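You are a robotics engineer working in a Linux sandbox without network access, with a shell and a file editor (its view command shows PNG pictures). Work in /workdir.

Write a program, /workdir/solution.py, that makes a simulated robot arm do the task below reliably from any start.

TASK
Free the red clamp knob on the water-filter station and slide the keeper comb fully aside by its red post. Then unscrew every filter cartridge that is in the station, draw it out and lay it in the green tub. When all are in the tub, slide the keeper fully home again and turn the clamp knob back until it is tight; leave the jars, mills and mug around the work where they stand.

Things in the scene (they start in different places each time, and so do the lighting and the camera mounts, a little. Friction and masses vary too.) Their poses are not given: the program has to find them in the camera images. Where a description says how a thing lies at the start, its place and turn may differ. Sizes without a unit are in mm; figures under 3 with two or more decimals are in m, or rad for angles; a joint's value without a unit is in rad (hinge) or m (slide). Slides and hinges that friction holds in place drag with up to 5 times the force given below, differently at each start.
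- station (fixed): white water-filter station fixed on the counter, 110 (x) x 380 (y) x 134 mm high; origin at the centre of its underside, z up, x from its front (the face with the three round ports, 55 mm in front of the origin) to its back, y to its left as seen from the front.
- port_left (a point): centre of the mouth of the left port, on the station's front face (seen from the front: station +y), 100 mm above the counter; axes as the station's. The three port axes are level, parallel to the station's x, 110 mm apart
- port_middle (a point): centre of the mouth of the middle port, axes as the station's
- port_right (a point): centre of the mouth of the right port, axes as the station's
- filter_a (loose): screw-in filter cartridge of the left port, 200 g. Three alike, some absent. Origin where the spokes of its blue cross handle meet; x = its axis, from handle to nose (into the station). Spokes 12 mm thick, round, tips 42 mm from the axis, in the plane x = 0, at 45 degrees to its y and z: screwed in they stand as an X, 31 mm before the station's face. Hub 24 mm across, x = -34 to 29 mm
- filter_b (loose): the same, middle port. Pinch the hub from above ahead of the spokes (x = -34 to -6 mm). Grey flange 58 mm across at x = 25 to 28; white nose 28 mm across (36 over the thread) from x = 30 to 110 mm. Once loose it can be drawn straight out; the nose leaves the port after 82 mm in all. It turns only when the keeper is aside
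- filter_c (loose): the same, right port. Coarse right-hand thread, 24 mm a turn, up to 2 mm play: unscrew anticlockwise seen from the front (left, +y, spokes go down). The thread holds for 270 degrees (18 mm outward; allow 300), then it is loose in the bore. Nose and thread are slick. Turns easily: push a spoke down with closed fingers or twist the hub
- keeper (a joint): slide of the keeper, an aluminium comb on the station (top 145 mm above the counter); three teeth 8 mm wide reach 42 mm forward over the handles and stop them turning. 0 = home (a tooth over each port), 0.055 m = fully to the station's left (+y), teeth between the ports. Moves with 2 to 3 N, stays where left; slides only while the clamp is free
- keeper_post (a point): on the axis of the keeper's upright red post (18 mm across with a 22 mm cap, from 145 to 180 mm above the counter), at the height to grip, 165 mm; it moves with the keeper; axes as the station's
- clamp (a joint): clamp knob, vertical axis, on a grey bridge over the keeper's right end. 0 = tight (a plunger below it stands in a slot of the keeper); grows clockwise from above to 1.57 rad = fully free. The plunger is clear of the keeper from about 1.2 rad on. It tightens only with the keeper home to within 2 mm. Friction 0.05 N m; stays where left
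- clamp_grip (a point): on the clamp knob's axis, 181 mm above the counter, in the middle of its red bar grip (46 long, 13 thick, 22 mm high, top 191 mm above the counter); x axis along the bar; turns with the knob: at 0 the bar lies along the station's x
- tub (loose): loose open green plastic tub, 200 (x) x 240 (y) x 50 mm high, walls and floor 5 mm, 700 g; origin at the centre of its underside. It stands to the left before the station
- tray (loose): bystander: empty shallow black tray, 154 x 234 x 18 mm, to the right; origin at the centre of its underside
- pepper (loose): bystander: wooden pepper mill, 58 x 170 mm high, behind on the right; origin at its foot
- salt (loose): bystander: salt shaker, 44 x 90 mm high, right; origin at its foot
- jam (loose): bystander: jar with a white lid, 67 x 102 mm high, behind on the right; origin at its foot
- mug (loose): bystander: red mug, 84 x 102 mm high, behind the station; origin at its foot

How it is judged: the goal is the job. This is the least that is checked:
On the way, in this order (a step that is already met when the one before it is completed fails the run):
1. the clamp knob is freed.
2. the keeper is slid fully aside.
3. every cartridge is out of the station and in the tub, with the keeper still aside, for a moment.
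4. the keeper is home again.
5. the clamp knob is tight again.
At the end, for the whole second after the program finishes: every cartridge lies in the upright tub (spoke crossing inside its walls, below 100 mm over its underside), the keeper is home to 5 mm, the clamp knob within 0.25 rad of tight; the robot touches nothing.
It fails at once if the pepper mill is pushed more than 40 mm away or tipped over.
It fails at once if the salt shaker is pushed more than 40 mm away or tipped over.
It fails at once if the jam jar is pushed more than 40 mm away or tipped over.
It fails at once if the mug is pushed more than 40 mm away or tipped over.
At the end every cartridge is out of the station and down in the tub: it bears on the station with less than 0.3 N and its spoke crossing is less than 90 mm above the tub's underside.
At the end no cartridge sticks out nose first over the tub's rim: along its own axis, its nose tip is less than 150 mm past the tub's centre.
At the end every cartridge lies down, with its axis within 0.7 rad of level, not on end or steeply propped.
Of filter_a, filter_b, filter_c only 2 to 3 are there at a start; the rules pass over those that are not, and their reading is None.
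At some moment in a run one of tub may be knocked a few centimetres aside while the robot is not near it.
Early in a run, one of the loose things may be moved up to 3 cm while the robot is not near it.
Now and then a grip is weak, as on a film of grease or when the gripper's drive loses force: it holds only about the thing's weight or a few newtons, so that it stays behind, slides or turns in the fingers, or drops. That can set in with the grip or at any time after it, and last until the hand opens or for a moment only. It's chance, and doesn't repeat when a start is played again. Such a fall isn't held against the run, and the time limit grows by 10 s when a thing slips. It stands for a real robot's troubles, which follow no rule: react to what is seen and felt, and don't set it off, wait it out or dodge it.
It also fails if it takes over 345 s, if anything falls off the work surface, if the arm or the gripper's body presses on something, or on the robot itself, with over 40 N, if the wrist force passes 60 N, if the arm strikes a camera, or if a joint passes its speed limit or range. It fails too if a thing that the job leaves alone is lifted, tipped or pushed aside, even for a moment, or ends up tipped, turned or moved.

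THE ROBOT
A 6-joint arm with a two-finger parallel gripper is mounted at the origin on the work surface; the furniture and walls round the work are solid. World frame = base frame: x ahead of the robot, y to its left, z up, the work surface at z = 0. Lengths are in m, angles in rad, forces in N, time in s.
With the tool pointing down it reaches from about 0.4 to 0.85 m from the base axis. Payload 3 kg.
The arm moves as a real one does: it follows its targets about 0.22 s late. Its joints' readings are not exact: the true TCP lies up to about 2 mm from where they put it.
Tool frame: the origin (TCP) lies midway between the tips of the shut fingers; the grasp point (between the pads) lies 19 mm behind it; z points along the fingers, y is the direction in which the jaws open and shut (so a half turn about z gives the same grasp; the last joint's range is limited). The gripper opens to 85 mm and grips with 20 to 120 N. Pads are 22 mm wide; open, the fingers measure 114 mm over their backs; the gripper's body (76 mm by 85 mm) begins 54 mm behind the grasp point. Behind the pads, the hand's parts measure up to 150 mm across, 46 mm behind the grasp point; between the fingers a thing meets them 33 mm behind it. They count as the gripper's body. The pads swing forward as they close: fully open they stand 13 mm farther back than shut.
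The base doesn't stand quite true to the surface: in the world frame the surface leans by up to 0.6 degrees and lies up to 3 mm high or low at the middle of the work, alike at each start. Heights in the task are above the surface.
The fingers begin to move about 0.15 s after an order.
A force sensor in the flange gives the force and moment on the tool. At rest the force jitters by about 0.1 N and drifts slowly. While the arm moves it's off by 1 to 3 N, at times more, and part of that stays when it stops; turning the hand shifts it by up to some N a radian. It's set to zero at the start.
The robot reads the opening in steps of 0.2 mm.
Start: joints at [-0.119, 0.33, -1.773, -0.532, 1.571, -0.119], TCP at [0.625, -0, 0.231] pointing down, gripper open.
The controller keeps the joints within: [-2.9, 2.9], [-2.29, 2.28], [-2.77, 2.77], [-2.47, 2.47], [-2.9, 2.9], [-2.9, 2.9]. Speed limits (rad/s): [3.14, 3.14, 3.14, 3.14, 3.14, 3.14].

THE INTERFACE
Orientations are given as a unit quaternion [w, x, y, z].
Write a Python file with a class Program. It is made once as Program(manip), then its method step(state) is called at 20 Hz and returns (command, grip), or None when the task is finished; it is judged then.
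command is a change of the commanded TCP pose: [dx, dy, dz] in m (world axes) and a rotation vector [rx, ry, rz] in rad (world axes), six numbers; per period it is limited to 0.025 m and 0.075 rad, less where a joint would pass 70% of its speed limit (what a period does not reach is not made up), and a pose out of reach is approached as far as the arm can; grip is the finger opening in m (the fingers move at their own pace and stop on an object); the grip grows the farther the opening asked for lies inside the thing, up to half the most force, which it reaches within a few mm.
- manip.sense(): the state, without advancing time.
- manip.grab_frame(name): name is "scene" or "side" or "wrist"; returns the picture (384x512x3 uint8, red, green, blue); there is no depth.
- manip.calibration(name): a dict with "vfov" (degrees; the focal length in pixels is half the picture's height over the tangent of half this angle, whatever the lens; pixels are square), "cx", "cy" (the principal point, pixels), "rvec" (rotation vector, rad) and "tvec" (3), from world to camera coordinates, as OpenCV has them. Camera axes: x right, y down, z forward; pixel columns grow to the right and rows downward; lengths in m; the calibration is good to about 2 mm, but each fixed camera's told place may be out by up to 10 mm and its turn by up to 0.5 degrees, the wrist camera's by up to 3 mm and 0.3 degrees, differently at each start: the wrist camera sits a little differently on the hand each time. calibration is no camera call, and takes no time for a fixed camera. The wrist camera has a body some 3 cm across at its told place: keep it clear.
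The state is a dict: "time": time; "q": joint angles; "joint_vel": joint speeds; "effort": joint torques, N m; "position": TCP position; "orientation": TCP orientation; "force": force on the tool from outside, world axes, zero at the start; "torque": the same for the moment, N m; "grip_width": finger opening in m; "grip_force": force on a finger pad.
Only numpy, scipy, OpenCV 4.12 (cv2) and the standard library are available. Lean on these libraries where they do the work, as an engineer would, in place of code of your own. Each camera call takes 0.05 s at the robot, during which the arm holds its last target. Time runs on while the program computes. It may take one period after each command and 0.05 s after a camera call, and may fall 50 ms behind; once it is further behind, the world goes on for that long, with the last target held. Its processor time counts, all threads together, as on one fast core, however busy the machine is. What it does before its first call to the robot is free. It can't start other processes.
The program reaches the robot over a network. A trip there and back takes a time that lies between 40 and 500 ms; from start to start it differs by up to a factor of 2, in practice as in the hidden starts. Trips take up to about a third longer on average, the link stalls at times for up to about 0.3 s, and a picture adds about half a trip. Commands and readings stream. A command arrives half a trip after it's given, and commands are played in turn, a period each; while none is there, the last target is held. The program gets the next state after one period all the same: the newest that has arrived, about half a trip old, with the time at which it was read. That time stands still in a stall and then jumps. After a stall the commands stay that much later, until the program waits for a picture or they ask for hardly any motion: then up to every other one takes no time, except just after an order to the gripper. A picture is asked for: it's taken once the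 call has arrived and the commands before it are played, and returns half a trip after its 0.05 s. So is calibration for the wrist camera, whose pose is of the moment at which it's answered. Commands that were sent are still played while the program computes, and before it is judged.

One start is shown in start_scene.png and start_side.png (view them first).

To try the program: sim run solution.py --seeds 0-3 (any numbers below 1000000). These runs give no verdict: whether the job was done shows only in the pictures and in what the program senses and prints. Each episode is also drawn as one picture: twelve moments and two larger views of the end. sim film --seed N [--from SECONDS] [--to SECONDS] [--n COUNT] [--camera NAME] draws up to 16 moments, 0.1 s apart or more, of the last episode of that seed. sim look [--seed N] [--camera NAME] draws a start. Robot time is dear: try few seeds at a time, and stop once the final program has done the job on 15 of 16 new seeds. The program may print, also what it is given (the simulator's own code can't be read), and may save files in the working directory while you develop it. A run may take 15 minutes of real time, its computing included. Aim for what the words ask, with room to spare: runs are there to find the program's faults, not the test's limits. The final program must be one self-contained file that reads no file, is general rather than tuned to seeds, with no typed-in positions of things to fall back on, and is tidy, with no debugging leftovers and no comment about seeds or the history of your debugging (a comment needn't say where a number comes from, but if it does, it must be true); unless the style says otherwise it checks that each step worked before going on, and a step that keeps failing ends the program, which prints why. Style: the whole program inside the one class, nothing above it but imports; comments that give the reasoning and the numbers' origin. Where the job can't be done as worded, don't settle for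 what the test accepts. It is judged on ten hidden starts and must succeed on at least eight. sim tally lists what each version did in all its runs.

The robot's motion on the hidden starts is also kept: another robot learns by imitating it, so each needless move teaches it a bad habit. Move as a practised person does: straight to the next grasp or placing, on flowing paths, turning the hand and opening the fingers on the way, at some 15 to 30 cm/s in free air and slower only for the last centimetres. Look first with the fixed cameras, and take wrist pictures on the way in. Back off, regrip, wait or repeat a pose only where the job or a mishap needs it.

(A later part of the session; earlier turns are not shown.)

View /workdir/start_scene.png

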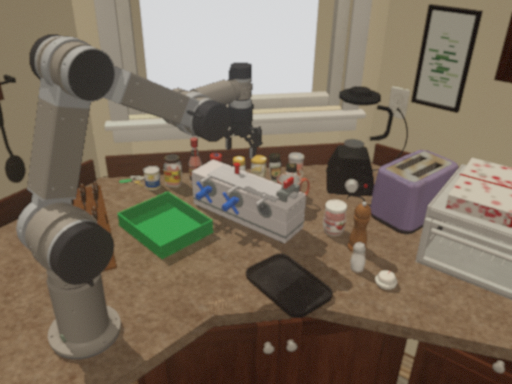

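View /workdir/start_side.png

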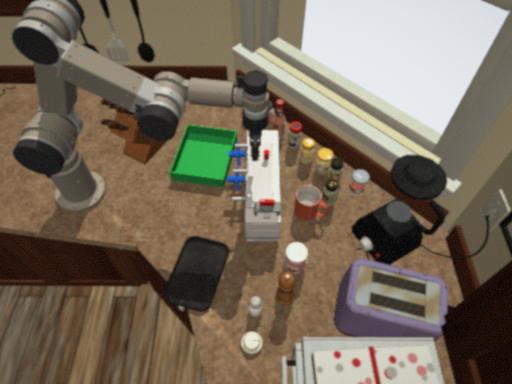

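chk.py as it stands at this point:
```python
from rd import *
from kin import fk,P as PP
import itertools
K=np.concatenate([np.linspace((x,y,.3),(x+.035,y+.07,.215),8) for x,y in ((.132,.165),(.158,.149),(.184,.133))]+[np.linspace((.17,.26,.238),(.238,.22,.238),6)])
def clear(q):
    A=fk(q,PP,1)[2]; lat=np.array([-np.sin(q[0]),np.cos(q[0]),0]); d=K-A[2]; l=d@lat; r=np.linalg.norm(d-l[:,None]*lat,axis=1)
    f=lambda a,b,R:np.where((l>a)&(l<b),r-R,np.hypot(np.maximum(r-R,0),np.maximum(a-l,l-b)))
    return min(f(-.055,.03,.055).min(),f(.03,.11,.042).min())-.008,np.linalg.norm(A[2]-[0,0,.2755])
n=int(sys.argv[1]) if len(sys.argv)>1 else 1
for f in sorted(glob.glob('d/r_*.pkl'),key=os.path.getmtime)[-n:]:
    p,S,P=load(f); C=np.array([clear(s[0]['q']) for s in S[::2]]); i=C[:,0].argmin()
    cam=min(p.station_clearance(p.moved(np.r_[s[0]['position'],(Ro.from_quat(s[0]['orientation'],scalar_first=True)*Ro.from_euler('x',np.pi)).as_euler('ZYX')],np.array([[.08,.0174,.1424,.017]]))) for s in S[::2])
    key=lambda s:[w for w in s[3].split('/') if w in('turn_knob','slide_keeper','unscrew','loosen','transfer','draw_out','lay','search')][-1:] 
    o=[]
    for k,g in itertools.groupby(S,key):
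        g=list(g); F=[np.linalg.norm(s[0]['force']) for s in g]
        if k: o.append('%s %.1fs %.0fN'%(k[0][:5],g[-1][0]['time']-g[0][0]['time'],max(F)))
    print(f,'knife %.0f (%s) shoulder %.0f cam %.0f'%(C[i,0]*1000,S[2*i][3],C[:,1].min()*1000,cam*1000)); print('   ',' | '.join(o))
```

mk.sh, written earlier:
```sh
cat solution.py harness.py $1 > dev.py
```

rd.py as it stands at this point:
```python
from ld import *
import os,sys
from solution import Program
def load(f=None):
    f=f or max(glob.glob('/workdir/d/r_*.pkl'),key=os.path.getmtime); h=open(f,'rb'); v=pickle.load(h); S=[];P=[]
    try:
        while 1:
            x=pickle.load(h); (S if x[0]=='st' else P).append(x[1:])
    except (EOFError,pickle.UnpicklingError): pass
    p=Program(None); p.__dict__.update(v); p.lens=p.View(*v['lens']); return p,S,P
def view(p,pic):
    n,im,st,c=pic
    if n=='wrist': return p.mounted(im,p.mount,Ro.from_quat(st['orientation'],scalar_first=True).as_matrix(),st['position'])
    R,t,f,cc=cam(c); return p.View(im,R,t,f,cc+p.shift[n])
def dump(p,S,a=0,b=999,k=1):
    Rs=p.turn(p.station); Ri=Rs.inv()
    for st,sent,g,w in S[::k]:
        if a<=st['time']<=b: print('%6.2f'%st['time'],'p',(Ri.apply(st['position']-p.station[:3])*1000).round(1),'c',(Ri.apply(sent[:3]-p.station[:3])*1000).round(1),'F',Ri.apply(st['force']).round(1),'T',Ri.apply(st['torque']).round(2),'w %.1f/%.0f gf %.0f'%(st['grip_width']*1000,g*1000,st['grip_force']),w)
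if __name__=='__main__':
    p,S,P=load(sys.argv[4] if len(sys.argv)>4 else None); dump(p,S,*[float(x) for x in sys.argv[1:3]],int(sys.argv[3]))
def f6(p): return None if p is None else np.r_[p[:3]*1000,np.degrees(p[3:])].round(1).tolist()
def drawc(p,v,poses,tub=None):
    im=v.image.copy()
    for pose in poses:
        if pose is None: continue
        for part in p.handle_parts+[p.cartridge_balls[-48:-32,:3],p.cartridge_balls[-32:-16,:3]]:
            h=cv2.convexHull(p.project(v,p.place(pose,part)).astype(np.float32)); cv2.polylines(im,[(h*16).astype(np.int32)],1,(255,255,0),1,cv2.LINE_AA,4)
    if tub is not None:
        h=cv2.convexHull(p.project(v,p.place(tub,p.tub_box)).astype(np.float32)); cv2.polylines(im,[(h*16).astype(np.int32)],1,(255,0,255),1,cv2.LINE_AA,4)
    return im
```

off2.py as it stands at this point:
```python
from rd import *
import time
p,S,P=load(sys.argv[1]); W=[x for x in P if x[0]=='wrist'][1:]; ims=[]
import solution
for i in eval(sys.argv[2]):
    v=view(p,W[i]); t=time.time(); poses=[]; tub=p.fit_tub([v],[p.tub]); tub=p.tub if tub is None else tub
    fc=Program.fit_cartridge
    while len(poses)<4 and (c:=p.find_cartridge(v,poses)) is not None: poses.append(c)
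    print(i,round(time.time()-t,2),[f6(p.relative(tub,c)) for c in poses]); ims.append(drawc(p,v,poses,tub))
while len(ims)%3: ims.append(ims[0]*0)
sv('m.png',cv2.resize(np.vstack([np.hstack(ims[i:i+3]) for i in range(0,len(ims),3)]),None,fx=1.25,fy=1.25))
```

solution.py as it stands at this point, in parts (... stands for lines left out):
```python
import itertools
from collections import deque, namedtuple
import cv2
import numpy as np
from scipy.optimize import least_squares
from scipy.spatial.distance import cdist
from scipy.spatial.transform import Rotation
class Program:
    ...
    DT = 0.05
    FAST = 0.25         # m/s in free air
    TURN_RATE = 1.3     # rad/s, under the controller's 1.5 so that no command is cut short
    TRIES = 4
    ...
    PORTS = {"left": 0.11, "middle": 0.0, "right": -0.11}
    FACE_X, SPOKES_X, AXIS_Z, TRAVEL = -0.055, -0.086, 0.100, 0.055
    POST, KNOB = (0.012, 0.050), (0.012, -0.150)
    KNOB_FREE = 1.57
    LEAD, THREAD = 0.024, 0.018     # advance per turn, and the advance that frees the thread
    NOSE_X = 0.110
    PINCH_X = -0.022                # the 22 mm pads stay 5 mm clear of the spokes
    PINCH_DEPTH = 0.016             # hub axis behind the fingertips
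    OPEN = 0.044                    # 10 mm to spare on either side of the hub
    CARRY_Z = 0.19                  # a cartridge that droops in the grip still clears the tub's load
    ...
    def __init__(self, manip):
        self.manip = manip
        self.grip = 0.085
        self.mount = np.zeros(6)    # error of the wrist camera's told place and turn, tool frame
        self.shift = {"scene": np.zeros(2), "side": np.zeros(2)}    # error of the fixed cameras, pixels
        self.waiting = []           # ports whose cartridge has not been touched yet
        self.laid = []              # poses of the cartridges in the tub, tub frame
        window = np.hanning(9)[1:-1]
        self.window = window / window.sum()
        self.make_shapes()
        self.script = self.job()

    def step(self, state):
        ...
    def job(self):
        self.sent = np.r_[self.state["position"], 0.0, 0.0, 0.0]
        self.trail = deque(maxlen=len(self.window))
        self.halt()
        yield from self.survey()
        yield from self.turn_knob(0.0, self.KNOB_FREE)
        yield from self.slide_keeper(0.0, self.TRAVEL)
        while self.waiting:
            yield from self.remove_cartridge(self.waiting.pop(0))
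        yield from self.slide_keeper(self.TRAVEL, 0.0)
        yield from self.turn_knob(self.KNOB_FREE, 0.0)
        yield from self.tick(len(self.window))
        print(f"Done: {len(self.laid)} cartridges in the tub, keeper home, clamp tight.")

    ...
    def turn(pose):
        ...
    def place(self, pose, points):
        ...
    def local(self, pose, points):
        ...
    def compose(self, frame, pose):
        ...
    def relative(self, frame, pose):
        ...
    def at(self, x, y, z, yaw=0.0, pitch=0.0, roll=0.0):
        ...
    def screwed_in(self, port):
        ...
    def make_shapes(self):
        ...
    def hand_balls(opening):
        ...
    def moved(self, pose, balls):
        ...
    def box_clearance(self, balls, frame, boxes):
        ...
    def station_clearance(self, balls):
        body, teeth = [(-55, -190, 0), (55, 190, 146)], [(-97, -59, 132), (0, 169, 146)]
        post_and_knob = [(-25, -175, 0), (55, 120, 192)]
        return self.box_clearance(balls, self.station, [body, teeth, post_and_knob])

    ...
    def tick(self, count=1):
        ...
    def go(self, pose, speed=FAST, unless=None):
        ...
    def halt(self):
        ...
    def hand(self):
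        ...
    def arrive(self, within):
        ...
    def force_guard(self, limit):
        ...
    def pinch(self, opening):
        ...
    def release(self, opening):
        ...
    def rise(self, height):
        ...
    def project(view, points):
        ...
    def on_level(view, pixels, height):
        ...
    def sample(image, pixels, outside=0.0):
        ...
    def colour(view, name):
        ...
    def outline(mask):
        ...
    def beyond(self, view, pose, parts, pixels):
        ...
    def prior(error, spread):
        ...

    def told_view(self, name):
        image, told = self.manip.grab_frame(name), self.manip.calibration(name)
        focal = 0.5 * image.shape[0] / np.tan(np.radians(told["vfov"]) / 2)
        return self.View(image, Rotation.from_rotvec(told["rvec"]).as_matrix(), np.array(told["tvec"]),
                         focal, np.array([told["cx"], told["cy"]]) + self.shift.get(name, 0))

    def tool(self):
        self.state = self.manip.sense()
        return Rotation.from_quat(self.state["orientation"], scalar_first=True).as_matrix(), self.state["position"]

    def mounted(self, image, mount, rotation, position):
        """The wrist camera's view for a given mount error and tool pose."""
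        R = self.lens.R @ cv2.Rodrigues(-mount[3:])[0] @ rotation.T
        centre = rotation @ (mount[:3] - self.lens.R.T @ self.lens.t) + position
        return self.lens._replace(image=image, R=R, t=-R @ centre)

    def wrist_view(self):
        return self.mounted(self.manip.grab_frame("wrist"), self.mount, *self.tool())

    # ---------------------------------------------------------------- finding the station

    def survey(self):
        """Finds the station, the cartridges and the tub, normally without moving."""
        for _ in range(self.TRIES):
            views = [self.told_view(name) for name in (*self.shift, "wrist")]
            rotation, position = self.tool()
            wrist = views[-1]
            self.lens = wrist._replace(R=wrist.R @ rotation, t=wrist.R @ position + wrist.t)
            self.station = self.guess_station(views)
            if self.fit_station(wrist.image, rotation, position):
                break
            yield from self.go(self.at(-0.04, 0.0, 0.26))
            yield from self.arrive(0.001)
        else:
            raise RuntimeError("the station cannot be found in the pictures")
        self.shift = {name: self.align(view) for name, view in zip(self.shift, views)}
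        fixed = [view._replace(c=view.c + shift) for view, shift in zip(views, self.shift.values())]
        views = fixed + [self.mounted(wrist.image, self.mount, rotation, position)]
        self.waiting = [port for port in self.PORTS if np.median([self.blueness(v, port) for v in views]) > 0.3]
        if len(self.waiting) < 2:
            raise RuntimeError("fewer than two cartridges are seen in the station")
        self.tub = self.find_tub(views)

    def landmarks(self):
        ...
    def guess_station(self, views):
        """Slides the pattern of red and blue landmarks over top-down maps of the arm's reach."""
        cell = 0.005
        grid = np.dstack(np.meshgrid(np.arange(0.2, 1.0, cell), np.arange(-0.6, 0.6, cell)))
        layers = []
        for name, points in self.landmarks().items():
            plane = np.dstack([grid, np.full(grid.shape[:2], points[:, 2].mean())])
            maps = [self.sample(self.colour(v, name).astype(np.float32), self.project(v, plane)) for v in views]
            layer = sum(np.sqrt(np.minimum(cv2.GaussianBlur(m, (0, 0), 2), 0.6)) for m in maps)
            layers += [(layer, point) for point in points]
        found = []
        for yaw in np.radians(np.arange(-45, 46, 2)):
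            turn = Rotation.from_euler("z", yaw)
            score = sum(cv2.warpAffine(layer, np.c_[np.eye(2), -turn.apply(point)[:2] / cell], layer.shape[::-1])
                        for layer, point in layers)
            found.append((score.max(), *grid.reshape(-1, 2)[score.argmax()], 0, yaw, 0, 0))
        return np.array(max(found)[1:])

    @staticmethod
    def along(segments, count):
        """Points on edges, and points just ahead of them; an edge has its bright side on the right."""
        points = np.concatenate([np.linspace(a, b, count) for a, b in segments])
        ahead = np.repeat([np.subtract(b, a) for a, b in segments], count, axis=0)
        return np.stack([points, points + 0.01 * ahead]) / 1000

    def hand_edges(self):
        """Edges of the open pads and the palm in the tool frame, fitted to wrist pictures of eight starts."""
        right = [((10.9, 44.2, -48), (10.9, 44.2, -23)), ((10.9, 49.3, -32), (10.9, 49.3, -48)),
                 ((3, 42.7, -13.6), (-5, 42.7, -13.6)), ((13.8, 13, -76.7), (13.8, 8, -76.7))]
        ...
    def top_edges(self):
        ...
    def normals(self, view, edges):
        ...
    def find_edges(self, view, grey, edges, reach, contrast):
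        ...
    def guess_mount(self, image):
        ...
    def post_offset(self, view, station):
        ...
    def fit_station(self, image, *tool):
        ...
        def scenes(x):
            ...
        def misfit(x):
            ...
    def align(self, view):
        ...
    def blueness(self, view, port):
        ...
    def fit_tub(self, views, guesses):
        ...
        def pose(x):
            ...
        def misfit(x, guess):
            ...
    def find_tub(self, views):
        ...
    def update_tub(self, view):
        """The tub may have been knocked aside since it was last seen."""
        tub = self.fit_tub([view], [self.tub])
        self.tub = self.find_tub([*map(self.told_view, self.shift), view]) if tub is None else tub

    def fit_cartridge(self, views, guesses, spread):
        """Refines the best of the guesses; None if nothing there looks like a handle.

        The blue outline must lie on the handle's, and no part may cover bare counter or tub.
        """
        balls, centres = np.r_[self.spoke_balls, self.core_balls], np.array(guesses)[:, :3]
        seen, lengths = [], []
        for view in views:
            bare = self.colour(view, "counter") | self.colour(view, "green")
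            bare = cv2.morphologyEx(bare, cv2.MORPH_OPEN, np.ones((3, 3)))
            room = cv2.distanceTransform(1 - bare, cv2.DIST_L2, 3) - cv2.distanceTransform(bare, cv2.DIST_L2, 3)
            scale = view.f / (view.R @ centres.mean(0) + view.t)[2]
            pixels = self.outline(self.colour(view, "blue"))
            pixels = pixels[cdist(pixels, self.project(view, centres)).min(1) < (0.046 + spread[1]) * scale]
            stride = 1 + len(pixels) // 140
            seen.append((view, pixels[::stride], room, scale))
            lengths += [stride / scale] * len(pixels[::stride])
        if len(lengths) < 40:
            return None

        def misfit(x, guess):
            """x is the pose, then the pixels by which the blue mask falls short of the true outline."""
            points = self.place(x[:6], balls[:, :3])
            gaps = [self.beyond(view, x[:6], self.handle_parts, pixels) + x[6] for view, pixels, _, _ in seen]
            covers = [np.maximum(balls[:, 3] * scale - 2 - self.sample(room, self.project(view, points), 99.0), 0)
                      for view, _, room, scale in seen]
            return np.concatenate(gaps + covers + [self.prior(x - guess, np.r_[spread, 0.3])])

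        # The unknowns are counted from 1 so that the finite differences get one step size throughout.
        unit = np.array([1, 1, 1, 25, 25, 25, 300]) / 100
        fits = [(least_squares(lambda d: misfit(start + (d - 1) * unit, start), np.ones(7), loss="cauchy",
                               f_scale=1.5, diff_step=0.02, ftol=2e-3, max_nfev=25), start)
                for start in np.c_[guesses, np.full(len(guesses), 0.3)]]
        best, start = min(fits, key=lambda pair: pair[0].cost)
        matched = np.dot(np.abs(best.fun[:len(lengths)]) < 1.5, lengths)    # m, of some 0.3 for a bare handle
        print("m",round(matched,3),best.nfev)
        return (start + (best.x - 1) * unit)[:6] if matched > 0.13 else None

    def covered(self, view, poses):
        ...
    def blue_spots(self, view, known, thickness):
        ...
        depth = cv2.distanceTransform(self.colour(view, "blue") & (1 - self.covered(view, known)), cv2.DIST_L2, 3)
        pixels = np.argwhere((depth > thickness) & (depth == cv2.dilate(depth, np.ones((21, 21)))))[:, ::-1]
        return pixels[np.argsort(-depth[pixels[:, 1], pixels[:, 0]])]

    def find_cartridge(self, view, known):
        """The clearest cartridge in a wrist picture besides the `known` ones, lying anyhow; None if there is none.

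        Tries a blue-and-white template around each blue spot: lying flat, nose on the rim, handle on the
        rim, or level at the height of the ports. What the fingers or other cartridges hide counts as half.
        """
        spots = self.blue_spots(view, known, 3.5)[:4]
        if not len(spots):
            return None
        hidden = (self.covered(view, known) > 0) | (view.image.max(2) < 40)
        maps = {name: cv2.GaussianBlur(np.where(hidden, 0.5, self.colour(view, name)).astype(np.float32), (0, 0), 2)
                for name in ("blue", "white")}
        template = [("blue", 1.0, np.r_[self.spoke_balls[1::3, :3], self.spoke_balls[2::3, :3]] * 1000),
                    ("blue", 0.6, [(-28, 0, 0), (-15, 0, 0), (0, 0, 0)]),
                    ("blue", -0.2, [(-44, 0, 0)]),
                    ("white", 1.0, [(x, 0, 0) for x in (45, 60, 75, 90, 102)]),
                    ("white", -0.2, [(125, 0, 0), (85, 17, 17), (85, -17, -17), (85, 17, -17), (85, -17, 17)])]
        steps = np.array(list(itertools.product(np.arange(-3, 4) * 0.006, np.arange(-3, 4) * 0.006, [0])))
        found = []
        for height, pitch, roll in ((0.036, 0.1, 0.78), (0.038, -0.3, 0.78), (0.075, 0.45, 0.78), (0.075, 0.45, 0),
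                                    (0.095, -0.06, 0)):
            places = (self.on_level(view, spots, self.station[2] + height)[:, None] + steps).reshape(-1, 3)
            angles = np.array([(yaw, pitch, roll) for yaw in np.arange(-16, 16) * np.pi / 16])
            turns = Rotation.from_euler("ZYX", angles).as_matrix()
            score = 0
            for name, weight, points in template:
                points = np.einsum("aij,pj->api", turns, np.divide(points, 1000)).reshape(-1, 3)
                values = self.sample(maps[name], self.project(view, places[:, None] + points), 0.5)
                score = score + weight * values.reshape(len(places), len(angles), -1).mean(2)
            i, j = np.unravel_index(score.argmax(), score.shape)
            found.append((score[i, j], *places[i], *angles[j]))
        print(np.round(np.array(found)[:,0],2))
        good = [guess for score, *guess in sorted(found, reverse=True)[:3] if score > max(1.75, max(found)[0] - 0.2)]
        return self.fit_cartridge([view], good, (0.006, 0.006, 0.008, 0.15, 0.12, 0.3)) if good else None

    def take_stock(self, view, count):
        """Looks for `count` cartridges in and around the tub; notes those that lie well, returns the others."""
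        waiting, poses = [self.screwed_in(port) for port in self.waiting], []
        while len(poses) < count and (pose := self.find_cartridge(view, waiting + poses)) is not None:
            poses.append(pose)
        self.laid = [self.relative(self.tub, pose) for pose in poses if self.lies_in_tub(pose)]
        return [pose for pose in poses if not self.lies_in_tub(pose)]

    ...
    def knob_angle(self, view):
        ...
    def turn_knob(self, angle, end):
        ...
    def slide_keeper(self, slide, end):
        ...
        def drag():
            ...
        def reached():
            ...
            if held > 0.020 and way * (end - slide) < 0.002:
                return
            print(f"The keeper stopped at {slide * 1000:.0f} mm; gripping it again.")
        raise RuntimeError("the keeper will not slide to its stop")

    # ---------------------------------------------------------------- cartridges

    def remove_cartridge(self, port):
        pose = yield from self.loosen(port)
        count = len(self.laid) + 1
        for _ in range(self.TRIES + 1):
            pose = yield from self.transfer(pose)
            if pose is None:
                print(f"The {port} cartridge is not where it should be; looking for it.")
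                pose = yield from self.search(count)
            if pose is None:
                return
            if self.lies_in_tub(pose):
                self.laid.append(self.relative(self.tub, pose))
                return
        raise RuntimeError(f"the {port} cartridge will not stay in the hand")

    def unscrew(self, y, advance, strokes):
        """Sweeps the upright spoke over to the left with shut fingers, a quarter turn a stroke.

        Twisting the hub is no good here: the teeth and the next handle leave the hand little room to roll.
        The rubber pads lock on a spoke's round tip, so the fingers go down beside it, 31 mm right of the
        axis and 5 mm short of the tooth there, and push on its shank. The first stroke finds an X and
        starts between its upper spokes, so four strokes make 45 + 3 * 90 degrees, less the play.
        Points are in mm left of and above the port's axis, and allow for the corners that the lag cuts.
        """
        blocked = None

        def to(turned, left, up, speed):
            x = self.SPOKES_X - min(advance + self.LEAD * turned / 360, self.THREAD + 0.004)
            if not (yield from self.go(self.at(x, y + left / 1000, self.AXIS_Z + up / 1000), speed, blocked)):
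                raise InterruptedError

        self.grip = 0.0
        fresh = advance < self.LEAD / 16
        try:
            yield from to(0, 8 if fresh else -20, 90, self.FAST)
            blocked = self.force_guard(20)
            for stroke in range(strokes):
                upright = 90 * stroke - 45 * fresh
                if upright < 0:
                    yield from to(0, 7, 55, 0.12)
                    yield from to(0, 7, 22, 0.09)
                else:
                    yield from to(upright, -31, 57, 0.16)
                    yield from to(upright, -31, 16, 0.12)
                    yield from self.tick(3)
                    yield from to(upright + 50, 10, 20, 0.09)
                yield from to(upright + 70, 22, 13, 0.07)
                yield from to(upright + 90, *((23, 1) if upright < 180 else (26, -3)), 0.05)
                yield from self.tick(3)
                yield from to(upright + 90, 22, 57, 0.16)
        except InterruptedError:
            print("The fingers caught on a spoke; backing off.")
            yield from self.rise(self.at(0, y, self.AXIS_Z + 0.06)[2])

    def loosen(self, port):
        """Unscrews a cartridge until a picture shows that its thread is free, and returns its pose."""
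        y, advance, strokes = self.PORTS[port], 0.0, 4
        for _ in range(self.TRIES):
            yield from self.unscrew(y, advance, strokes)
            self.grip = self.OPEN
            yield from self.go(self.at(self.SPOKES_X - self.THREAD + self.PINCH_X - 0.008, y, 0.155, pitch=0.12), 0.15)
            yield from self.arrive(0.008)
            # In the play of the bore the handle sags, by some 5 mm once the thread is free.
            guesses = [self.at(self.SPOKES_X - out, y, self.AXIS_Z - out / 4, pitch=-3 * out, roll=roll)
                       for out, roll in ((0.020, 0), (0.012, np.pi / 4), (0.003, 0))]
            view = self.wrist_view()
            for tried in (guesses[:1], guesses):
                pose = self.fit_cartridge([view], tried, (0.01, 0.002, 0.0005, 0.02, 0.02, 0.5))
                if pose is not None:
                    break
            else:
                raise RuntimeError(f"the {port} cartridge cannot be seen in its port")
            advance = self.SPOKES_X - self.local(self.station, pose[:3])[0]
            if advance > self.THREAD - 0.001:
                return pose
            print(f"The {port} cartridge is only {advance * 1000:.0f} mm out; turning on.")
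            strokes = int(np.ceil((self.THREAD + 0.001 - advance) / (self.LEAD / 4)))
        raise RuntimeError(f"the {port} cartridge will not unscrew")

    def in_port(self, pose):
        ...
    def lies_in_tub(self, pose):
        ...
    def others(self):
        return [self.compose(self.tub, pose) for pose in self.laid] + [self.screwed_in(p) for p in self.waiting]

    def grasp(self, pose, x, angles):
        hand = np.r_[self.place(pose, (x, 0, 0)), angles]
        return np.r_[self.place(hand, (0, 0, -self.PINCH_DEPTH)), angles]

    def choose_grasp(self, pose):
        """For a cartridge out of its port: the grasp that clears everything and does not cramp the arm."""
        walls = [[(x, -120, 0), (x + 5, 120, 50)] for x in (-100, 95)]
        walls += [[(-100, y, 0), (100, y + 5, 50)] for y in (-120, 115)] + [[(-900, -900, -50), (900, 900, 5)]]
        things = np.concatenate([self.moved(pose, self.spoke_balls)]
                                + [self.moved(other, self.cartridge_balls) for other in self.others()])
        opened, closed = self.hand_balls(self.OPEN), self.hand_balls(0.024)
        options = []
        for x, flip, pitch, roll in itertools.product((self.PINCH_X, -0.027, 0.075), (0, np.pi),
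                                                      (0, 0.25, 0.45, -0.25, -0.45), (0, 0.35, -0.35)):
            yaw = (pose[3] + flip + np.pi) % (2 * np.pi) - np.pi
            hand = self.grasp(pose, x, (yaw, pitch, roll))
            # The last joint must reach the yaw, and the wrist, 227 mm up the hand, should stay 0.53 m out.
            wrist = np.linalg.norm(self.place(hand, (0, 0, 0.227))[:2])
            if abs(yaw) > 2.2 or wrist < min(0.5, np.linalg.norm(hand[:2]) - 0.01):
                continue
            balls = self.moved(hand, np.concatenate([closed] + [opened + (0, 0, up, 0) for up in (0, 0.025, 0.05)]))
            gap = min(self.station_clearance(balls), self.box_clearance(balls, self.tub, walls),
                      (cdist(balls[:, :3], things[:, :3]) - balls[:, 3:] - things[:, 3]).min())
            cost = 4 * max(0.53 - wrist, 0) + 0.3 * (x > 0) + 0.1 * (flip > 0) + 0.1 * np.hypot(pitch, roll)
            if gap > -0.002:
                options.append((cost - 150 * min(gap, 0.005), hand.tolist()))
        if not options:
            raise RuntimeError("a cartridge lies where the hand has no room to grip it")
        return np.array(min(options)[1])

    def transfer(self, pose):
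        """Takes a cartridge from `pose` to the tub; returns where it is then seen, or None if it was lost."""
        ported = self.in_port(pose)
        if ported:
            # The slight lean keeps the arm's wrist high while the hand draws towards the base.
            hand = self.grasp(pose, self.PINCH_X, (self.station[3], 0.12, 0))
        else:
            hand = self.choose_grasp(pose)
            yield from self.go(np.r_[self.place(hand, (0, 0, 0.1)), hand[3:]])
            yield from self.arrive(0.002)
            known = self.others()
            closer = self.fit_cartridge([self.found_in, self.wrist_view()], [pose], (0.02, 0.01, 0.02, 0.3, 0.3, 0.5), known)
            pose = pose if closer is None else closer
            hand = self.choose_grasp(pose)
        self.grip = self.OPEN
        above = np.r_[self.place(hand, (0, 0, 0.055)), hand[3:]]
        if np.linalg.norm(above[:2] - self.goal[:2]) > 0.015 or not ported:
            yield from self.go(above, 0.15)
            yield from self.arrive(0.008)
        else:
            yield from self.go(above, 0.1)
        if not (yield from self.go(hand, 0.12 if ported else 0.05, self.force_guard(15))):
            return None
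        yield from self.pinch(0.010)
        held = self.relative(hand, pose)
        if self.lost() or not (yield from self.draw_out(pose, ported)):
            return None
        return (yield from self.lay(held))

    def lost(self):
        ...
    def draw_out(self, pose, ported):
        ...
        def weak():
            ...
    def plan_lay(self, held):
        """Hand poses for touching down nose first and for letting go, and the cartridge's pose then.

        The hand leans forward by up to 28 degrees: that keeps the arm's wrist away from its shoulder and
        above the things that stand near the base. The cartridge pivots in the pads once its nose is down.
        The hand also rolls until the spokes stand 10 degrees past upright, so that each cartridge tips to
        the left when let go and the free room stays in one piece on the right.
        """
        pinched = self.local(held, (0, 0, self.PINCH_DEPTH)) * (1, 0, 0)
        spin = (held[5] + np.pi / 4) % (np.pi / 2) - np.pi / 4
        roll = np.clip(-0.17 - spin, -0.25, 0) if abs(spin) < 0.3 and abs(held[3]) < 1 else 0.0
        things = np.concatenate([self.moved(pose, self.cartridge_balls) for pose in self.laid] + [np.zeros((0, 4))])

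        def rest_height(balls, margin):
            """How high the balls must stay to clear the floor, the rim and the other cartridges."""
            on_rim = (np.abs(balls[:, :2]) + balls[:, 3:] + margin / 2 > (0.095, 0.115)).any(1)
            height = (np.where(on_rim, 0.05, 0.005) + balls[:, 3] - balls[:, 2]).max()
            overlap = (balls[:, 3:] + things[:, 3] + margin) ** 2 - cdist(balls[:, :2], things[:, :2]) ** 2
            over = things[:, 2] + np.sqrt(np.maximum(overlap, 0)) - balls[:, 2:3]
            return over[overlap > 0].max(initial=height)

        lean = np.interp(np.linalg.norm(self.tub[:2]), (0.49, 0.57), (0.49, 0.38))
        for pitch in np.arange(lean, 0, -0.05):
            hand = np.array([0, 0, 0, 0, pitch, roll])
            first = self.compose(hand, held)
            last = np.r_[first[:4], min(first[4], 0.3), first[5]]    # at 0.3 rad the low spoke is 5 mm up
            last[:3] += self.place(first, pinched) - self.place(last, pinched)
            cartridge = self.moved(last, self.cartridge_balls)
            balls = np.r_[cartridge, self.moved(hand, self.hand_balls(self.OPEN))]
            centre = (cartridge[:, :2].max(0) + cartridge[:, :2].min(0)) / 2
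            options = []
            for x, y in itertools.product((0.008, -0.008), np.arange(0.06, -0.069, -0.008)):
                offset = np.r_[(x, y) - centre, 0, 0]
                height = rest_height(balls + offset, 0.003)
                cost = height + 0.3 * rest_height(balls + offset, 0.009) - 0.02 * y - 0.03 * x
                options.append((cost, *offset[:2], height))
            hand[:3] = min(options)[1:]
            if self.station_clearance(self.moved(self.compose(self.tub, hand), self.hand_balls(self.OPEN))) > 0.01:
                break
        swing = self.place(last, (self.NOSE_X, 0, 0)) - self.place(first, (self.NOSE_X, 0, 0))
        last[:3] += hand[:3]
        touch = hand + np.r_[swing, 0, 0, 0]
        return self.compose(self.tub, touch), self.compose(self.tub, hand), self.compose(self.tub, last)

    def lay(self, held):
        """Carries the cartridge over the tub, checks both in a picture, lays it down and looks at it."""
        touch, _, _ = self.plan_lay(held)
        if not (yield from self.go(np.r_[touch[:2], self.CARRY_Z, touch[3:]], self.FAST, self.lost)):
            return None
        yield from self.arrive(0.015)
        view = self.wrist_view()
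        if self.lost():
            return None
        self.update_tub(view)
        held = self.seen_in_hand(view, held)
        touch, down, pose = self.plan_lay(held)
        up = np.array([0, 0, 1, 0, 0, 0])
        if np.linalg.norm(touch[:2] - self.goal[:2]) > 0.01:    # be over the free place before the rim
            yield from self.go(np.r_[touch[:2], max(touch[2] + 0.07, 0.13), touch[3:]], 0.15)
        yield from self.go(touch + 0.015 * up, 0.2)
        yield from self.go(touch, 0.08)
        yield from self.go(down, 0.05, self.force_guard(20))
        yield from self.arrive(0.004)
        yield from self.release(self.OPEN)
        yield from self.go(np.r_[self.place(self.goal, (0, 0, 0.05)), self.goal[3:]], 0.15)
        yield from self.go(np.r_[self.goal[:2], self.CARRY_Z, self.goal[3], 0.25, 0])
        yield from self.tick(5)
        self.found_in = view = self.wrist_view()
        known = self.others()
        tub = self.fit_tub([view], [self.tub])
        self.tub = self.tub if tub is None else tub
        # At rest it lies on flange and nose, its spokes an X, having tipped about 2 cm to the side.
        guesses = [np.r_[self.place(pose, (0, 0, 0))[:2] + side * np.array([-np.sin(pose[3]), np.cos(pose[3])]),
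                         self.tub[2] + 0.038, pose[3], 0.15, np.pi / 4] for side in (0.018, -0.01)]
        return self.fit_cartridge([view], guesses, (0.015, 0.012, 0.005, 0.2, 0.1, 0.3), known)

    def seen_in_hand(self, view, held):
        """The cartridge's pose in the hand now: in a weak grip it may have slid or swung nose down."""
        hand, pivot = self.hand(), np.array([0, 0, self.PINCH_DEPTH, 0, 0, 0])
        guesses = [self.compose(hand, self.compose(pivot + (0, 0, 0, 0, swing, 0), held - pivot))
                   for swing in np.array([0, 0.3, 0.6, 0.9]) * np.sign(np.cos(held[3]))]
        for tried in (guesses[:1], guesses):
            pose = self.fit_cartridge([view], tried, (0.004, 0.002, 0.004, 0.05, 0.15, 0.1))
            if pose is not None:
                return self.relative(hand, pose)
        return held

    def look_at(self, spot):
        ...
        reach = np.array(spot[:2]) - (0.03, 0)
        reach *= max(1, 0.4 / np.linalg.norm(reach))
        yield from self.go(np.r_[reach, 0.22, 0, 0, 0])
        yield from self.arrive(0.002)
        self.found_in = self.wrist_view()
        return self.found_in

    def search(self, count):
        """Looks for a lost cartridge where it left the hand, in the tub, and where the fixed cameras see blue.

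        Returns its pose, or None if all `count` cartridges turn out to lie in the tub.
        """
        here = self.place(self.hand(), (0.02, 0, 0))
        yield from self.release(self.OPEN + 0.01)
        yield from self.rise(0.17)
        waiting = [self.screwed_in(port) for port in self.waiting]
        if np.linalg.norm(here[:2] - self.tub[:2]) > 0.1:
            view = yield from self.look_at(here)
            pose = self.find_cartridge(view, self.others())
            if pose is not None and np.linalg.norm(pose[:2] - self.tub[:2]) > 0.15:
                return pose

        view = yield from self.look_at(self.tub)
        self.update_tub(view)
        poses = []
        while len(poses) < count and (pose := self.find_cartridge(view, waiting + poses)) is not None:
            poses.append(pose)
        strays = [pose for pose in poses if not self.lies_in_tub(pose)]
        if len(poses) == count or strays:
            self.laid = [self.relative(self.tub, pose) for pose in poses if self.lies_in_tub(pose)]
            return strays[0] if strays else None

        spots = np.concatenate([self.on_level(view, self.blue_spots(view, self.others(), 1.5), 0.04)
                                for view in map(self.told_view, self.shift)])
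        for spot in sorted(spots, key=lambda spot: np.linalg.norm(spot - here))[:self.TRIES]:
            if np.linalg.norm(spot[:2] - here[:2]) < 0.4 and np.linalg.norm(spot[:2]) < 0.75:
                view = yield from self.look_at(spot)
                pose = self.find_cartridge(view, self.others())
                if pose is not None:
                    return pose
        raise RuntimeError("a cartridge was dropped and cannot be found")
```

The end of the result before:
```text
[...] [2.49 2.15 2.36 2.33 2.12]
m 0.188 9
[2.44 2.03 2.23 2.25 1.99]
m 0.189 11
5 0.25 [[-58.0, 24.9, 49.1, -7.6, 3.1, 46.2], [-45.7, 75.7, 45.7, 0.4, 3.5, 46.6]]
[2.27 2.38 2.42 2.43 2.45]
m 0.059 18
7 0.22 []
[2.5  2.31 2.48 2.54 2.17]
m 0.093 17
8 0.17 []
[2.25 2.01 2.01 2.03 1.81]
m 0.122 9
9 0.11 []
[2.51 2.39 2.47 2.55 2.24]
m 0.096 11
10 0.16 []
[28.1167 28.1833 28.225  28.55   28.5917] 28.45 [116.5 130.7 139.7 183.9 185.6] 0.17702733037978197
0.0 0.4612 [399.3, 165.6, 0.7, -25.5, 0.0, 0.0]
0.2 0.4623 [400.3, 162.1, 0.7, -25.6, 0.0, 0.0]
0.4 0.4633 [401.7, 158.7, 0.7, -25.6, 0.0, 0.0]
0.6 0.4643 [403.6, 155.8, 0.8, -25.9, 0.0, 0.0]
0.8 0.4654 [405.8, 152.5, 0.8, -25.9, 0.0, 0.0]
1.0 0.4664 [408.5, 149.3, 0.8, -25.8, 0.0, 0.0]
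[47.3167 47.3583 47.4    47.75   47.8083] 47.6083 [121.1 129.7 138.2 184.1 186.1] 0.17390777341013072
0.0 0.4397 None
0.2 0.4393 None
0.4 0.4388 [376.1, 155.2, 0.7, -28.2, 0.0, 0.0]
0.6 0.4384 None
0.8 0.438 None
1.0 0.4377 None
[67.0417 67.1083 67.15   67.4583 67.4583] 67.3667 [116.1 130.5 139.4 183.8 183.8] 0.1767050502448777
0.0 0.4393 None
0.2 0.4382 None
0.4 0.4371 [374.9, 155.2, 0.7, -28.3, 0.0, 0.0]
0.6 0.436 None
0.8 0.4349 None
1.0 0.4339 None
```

```bash
cd /workdir; python3 - <<'E'
s=open('solution.py').read()
s=s.replace("matched > 0.13","matched > 0.05")
s=s.replace('''        return self.mounted(self.manip.grab_frame("wrist"), self.mount, *self.tool())''','''        """The hand may still be creeping; the picture is about 0.075 s older than the state that follows it."""
        before = self.state
        image = self.manip.grab_frame("wrist")
        self.state = after = self.manip.sense()
        share = 0.075 / max(after["time"] - before["time"], 0.15)
        first, second = (Rotation.from_quat(s["orientation"], scalar_first=True) for s in (before, after))
        rotation = Rotation.from_rotvec(share * (first * second.inv()).as_rotvec()) * second
        position = after["position"] + share * (before["position"] - after["position"])
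        return self.mounted(image, self.mount, rotation.as_matrix(), position)''')
open('solution.py','w').write(s)
s=open('rd.py').read()
s=s.replace("    p=Program(None);","""    for i,x in enumerate(P):
        prev=[s[0] for s in S if s[0]['time']<x[2]['time']-1e-6]
        if prev:
            a=prev[-1];b=dict(x[2]);w=.075/max(b['time']-a['time'],.15); b['position']=b['position']*(1-w)+w*a['position']; b['orientation']=b['orientation']*(1-w)+w*a['orientation']*np.sign(a['orientation']@b['orientation']); P[i]=(x[0],x[1],b,x[3])
    p=Program(None);""")
open('rd.py','w').write(s)
E
OMP_NUM_THREADS=1 python3 off2.py d/keep2.pkl "[2,5,8,9,10,11]"
```

View /workdir/m.png

```text
2 0.15 [[-31.1, 77.2, 37.0, 12.6, 4.3, 45.2]]
5 0.19 [[-42.1, 34.3, 36.7, -5.0, 4.7, 44.5], [-31.1, 84.7, 33.8, 3.1, 5.0, 45.2]]
8 0.38 [[-38.7, 33.5, 42.7, -6.4, 1.9, 47.0], [-29.8, 83.8, 36.0, 3.4, 5.2, 45.8], [-33.3, -6.2, 39.7, -22.4, 5.0, 44.9]]
9 0.38 [[-40.9, -8.6, 33.6, -32.3, 12.8, 43.0], [-10.3, 79.7, 77.4, 5.3, 24.3, -4.4], [-42.5, 35.4, 38.1, -2.9, 4.1, 43.4]]
10 0.35 [[-24.6, 37.0, 89.1, -11.7, 45.0, -45.0], [-32.1, 84.1, 31.3, 3.2, 5.6, 44.3], [-43.9, -2.8, 37.2, -33.8, 10.6, 51.1]]
11 0.17 [[-36.1, 76.2, 42.6, -4.1, -29.2, 39.5]]
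```

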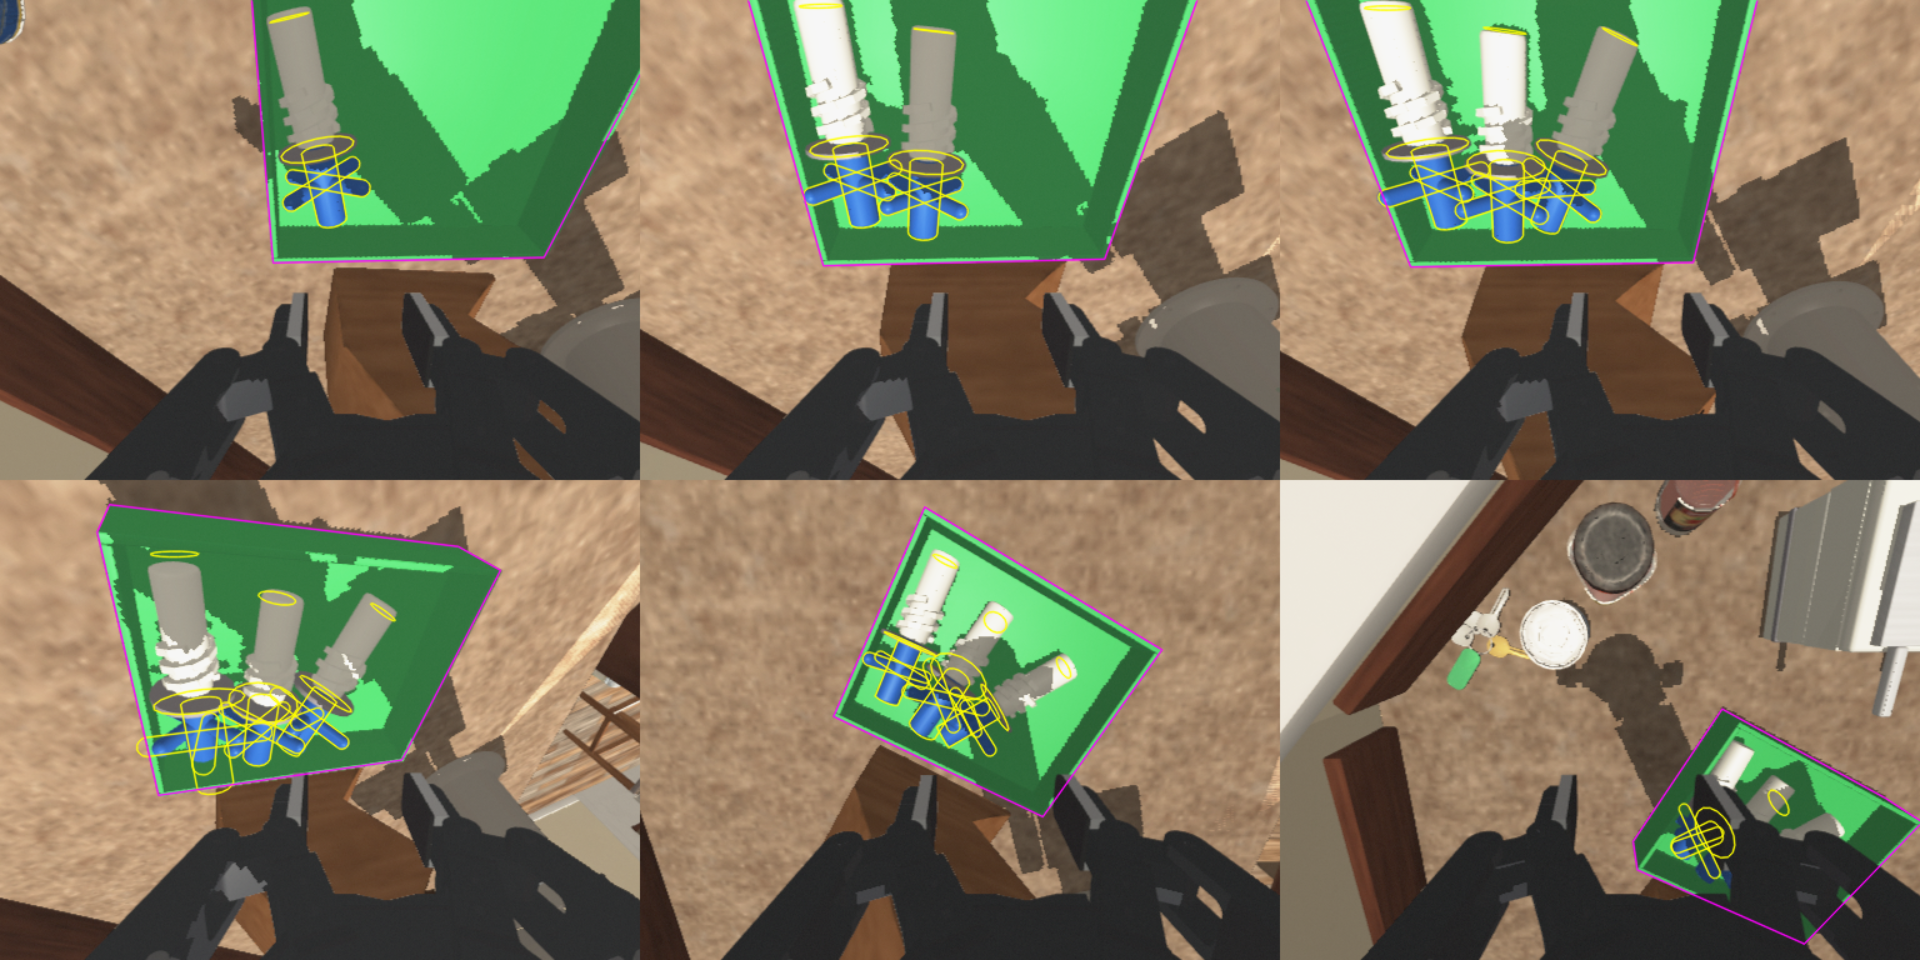

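```bash
cd /workdir; python3 - <<'E'
s=open('solution.py').read()
def rep(a,b):
    global s
    assert s.count(a)==1,(s.count(a),a); s=s.replace(a,b)
def sect(a,b,new):
    global s
    i=s.index(a); j=s.index(b,i) if b else len(s); s=s[:i]+new+s[j:]
sect("        found = []\n        for height, pitch, roll","        good = [guess",'''        found = []
        for prop, height, pitch, roll in (("none", 0.036, 0.1, 0.78), ("rim", 0.038, -0.3, 0.78),
                                          ("rim", 0.075, 0.45, 0.78), ("rim", 0.075, 0.45, 0),
                                          ("port", 0.038, -0.5, 0.78), ("port", 0.095, -0.06, 0)):
            places = (self.on_level(view, spots, self.station[2] + height)[:, None] + steps).reshape(-1, 3)
            angles = np.array([(yaw, pitch, roll) for yaw in np.arange(-16, 16) * np.pi / 16])
            turns = Rotation.from_euler("ZYX", angles).as_matrix()
            tail, nose = (places[:, None] + x * turns[:, :, 0] for x in (-0.034, self.NOSE_X))
            propped = {"none": np.ones(nose.shape[:2], bool), "rim": self.over_tub(tail) != self.over_tub(nose),
                       "port": self.local(self.station, nose)[..., 0] > self.FACE_X - 0.01}[prop]
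            i, j = np.nonzero(propped)
            if not len(i):
                continue
            score = 0
            for name, weight, points in template:
                points = places[i, None] + np.einsum("aij,pj->api", turns, np.divide(points, 1000))[j]
                score = score + weight * self.sample(maps[name], self.project(view, points), 0.5).mean(1)
            found.append((score.max(), *places[i[score.argmax()]], *angles[j[score.argmax()]]))
''')
rep('''        Tries a blue-and-white template around each blue spot: lying flat, nose on the rim, handle on the
        rim, or level at the height of the ports. What the fingers or other cartridges hide counts as half.''','''        Tries a blue-and-white template (best score 2.6) around each blue spot: lying flat or, where the
        tub's rim or a port could hold it up, propped. What the fingers or other cartridges hide counts half.''')
rep('''        self.tub = self.find_tub([*map(self.told_view, self.shift), view]) if tub is None else tub
''','''        self.tub = self.find_tub([*map(self.told_view, self.shift), view]) if tub is None else tub

    def over_tub(self, points):
        return (np.abs(self.local(self.tub, points)[..., :2]) < (0.097, 0.117)).all(-1)
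''')
rep('''        post_and_knob = [(-25, -175, 0), (55, 120, 192)]
        return self.box_clearance(balls, self.station, [body, teeth, post_and_knob])''','''        post, clamp = [(0, 92, 0), (24, 118, 181)], [(-25, -175, 0), (55, -125, 192)]
        return self.box_clearance(balls, self.station, [body, teeth, post, clamp])''')
sect("    def remove_cartridge","    def unscrew",'''    def remove_cartridge(self, port):
        pose = yield from self.loosen(port)
        self.removed += 1
        for _ in range(self.TRIES + 1):
            if (yield from self.transfer(pose)) and self.tub_holds_all():
                return
            print(f"The {port} cartridge is not seen lying in the tub; looking for it.")
            pose = yield from self.search()
            if pose is None:
                return
        raise RuntimeError(f"the {port} cartridge cannot be brought into the tub")

''')
rep("        self.laid = []  ","        self.removed = 0            # how many cartridges have been unscrewed\n        self.laid = []  ")
rep("{len(self.laid)} cartridges in","{self.removed} cartridges in")
rep("def take_stock(self, view, count):\n        \"\"\"Looks for `count` cartridges in and around the tub;","def take_stock(self, view):\n        \"\"\"Looks for the removed cartridges in and around the tub;")
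rep("        waiting, poses = [self","        self.update_tub(view)\n        waiting, poses = [self")
rep("while len(poses) < count and (pose := self.find_cartridge(view, waiting + poses)) is not None:\n            poses.append(pose)\n        self.laid","while len(poses) < self.removed and (pose := self.find_cartridge(view, waiting + poses)) is not None:\n            poses.append(pose)\n        self.laid")
rep("returns where it is then seen, or None if it was lost.","returns False if it was lost on the way.")
rep('''            known = self.others()
            closer = self.fit_cartridge([self.found_in, self.wrist_view()], [pose], (0.02, 0.01, 0.02, 0.3, 0.3, 0.5), known)
''','''            closer = self.fit_cartridge([self.found_in, self.wrist_view()], [pose], (0.01, 0.01, 0.01, 0.2, 0.2, 0.3))
''')
rep("self.force_guard(15))):\n            return None","self.force_guard(15))):\n            return False")
rep('''        if self.lost() or not (yield from self.draw_out(pose, ported)):
            return None
        return (yield from self.lay(held))''','''        return not self.lost() and (yield from self.draw_out(pose, ported)) and (yield from self.lay(held))''')
rep("Hand poses for touching down nose first and for letting go, and the cartridge's pose then.","Hand poses for touching down nose first and for letting go, at a free place in the tub.")
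rep("        lean = np.interp(","        aim = 0.06 - 0.064 * len(self.laid) if self.waiting else -0.056    # the tub fills from left to right\n        lean = np.interp(")
rep("- 0.02 * y - 0.03 * x","+ 0.05 * abs(y - aim) - 0.03 * x")
rep('''        last[:3] += hand[:3]
        touch = hand + np.r_[swing, 0, 0, 0]
        return self.compose(self.tub, touch), self.compose(self.tub, hand), self.compose(self.tub, last)''','''        return self.compose(self.tub, hand + np.r_[swing, 0, 0, 0]), self.compose(self.tub, hand)''')
sect("    def lay(self","    def seen_in_hand",'''    def lay(self, held):
        """Carries the cartridge over the tub, checks both in a picture, lays it down and lifts the hand."""
        touch, _ = self.plan_lay(held)
        if not (yield from self.go(np.r_[touch[:2], self.CARRY_Z, touch[3:5], 0], self.FAST, self.lost)):
            return False
        yield from self.arrive(0.015)
        view = self.wrist_view()
        if self.lost():
            return False
        self.update_tub(view)
        touch, down = self.plan_lay(self.seen_in_hand(view, held))
        up = np.array([0, 0, 1, 0, 0, 0])
        yield from self.go(touch + 0.065 * up, 0.2)    # over the free place before the nose passes the rim
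        yield from self.go(touch + 0.015 * up, 0.18)
        yield from self.go(touch, 0.08)
        yield from self.go(down, 0.05, self.force_guard(20))
        yield from self.arrive(0.004)
        yield from self.release(self.OPEN)
        yield from self.go(np.r_[self.place(self.goal, (0, 0, 0.05)), self.goal[3:]], 0.15)
        yield from self.go(np.r_[self.goal[:2], self.CARRY_Z, self.goal[3], 0.25, 0])
        yield from self.arrive(0.02)
        return True

    def tub_holds_all(self):
        self.take_stock(self.wrist_view())
        return len(self.laid) == self.removed

''')
rep('''        for tried in (guesses[:1], guesses):
            pose = self.fit_cartridge([view], tried, (0.004, 0.002, 0.004, 0.05, 0.15, 0.1))
            if pose is not None:
                return self.relative(hand, pose)
        return held''','''        pose = self.fit_cartridge([view], guesses, (0.004, 0.002, 0.004, 0.05, 0.15, 0.1))
        return held if pose is None else self.relative(hand, pose)''')
rep("hand, pivot = self.hand(), np.array","hand, pivot = self.hand_in(view), np.array")
rep('''    # ---------------------------------------------------------------- finding the station
''','''    def hand_in(self, view):
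        """The hand's pose at the moment of a wrist picture."""
        camera = self.mounted(None, self.mount, np.diag([1, -1, -1]), np.zeros(3))
        return np.r_[view.R.T @ (camera.t - view.t), Rotation.from_matrix(view.R.T @ camera.R).as_euler("ZYX")]

    # ---------------------------------------------------------------- finding the station
''')
sect("    def tool(self)","    def mounted","")
rep('''            rotation, position = self.tool()
''','''            state = self.manip.sense()
            rotation = Rotation.from_quat(state["orientation"], scalar_first=True).as_matrix()
            position = state["position"]
''')
rep('''            view = self.wrist_view()
            for tried in (guesses[:1], guesses):
                pose = self.fit_cartridge([view], tried, (0.01, 0.002, 0.0005, 0.02, 0.02, 0.5))
                if pose is not None:
                    break
            else:
''','''            pose = self.fit_cartridge([self.wrist_view()], guesses, (0.01, 0.002, 0.0005, 0.02, 0.02, 0.5))
            if pose is None:
''')
sect("    def search(self",None,'''    def search(self):
        """Looks for a lost cartridge where it left the hand, in the tub, and where the fixed cameras see blue.

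        Returns its pose, or None if it turns out to lie in the tub.
        """
        here = self.place(self.hand(), (0.03, 0, 0))
        yield from self.release(self.OPEN)
        yield from self.rise(0.17)
        if not self.over_tub(here):
            pose = self.find_cartridge((yield from self.look_at(here)), self.others())
            if pose is not None and not self.over_tub(pose[:3]):
                return pose

        strays = self.take_stock((yield from self.look_at(self.tub)))
        if strays or len(self.laid) == self.removed:
            return strays[0] if strays else None

        spots = np.concatenate([self.on_level(view, self.blue_spots(view, self.others(), 1.5), 0.04)
                                for view in map(self.told_view, self.shift)])
        spots = spots[~self.over_tub(spots) & (np.linalg.norm(spots - here, axis=1)[:] < 0.35)
                      & (self.local(self.station, spots)[:, 0] < self.FACE_X)]
        for spot in sorted(spots, key=lambda spot: np.linalg.norm(spot - here))[:self.TRIES]:
            pose = self.find_cartridge((yield from self.look_at(spot)), self.others())
            if pose is not None and not self.over_tub(pose[:3]):
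                return pose
        if not self.over_tub(here):
            raise RuntimeError("a cartridge was dropped and cannot be found")
        print("It left the hand over the tub and is nowhere outside, so the others must hide it.")
        return None
''')
s=s.replace("axis=1)[:] <","axis=1) <")
open('solution.py','w').write(s)
s=open('harness.py').read()
i=s.index("    def lay(");j=s.index("    def choose_grasp")
s=s[:i]+"""    def take_stock(s,v):
        r=super().take_stock(v); print('   stock %.1f'%s.state['time'],[_f(x) for x in s.laid],'strays',[_f(s.relative(s.tub,x)) for x in r]); return r
"""+s[j:]
open('harness.py','w').write(s)
E
sed -i 's/tub=p.tub if tub is None else tub/tub=p.tub=p.tub if tub is None else tub/' off2.py
OMP_NUM_THREADS=1 python3 off2.py d/keep2.pkl "[0,2,5,8,9,10,11]"; sh mk.sh; sim run dev.py --seeds 3-4; python3 chk.py 2
```

```text
0 0.32 [[151.3, 14.0, 92.8, 24.0, -4.3, 0.8], [222.2, -93.5, 78.4, 21.9, 4.4, 57.5]]
2 0.13 [[-31.1, 77.2, 37.0, 12.6, 4.3, 45.2]]
5 0.16 [[-42.1, 34.3, 36.7, -5.0, 4.7, 44.5], [-31.4, 85.0, 33.3, 3.3, 5.0, 45.3]]
8 0.24 [[-38.7, 33.6, 42.5, -6.3, 1.7, 47.3], [-31.2, 85.2, 33.2, 3.2, 5.1, 46.1], [-34.7, -6.3, 37.0, -21.9, 4.5, 44.6]]
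9 0.31 [[-40.9, -8.6, 33.6, -32.3, 12.8, 43.0], [-41.0, 65.1, 40.8, -24.4, 3.1, 43.0], [-41.2, 37.4, 43.1, -5.1, 13.4, 45.6]]
10 0.24 [[-37.7, 37.3, 56.3, -7.3, -13.4, 38.4], [-32.3, 84.2, 30.5, 3.2, 5.5, 44.1], [-45.5, -4.3, 30.6, -33.7, 9.2, 51.5]]
11 0.12 [[-22.2, 95.1, 68.6, -67.2, 31.5, 38.6]]
seed 3: stopped at 75.41 s: the force at the wrist passed 60 N (75.41 s, 1.06 s of it while the program computed)
  peaks (forces smoothed over 0.04 s; joint_speed as a share of its limit): {'wrist_N': 61.63, 'joint_speed': 0.42}
  printed:
    /workdir/d/r_653_-6.pkl [653, -6, 1, 0, 0, 0] [400, 159, 1, -26, 0, 0] ['left', 'middle', 'right']
    21.0 left out [-21.1   3.3  -5.2] spin 1
       held [22, -1, 20, -2, -11, 1] [21, -1, 18, -1, -10, 1]  tub [402, 158, 1, -26, 0, 0]
       stock 28.8 [] strays []
    The left cartridge is not seen lying in the tub; looking for it.
       stock 30.3 [[-33, 81, 29, 2, 6, 43]] strays []
    41.5 middle out [-21.9   2.9  -5.3] spin -1
       held [22, 0, 20, -1, -11, -1] [21, -1, 19, -1, -10, 0]  tub [376, 156, 1, -28, 0, 0]
       stock 49.7 [] strays []
    The middle cartridge is not seen lying in the tub; looking for it.
       stock 51.3 [[-34, 18, 33, 6, 5, 45], [-32, 84, 32, -3, 5, 44]] strays []
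    62.9 right out [-22.4   1.6  -5.2] spin -1
       held [22, 0, 20, -1, -11, -1] [21, -1, 18, 0, -10, 0]  tub [376, 156, 1, -28, 0, 0]
       stock 71.3 [[-30, 84, 33, -3, 5, 45], [-34, -42, 35, 3, 5, 45], [-33, 21, 37, 5, 5, 45]] strays []
seed 4: stopped at 27.07 s: the arm or the gripper's body pressed on something with over 40 N (arm upper on upper_left_c12) (27.07 s, 0.43 s of it while the program computed)
  peaks (forces smoothed over 0.04 s; joint_speed as a share of its limit): {'wrist_N': 27.0, 'joint_speed': 0.4}
  printed:
    /workdir/d/r_678_12.pkl [678, 12, 1, -7, 0, 0] [414, 390, 0, 12, 0, 0] ['middle', 'right']
    20.7 middle out [-20.9   3.5  -5.2] spin -1
       held [22, 0, 20, -1, -12, -1] [21, -1, 19, -1, -10, 0]  tub [436, 378, 0, 13, 0, 0]
seed 3 drawn, picture: /workdir/pics/film_21_3.png
seed 4 drawn, picture: /workdir/pics/film_21_4.png
2 run
d/r_678_12.pkl knife 72 (transfer/draw_out/go) shoulder 285 cam 44
    turn_ 5.3s 27N | slide 4.8s 24N | unscr 9.5s 4N | loose 0.8s 2N | trans 2.0s 4N | draw_ 1.3s 15N | lay 3.0s 4N
d/r_653_-6.pkl knife 10 (transfer/lay/go) shoulder 224 cam 22
    turn_ 5.3s 28N | slide 5.0s 26N | unscr 9.4s 11N | loose 0.9s 2N | trans 2.2s 4N | draw_ 1.3s 13N | lay 4.2s 4N | searc 1.5s 2N | unscr 10.2s 9N | loose 0.9s 3N | trans 2.2s 3N | draw_ 1.3s 13N | lay 4.5s 5N | searc 1.6s 2N | unscr 10.6s 6N | loose 1.0s 5N | trans 2.1s 4N | draw_ 1.3s 13N | lay 4.9s 4N | slide 4.2s 45N
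```

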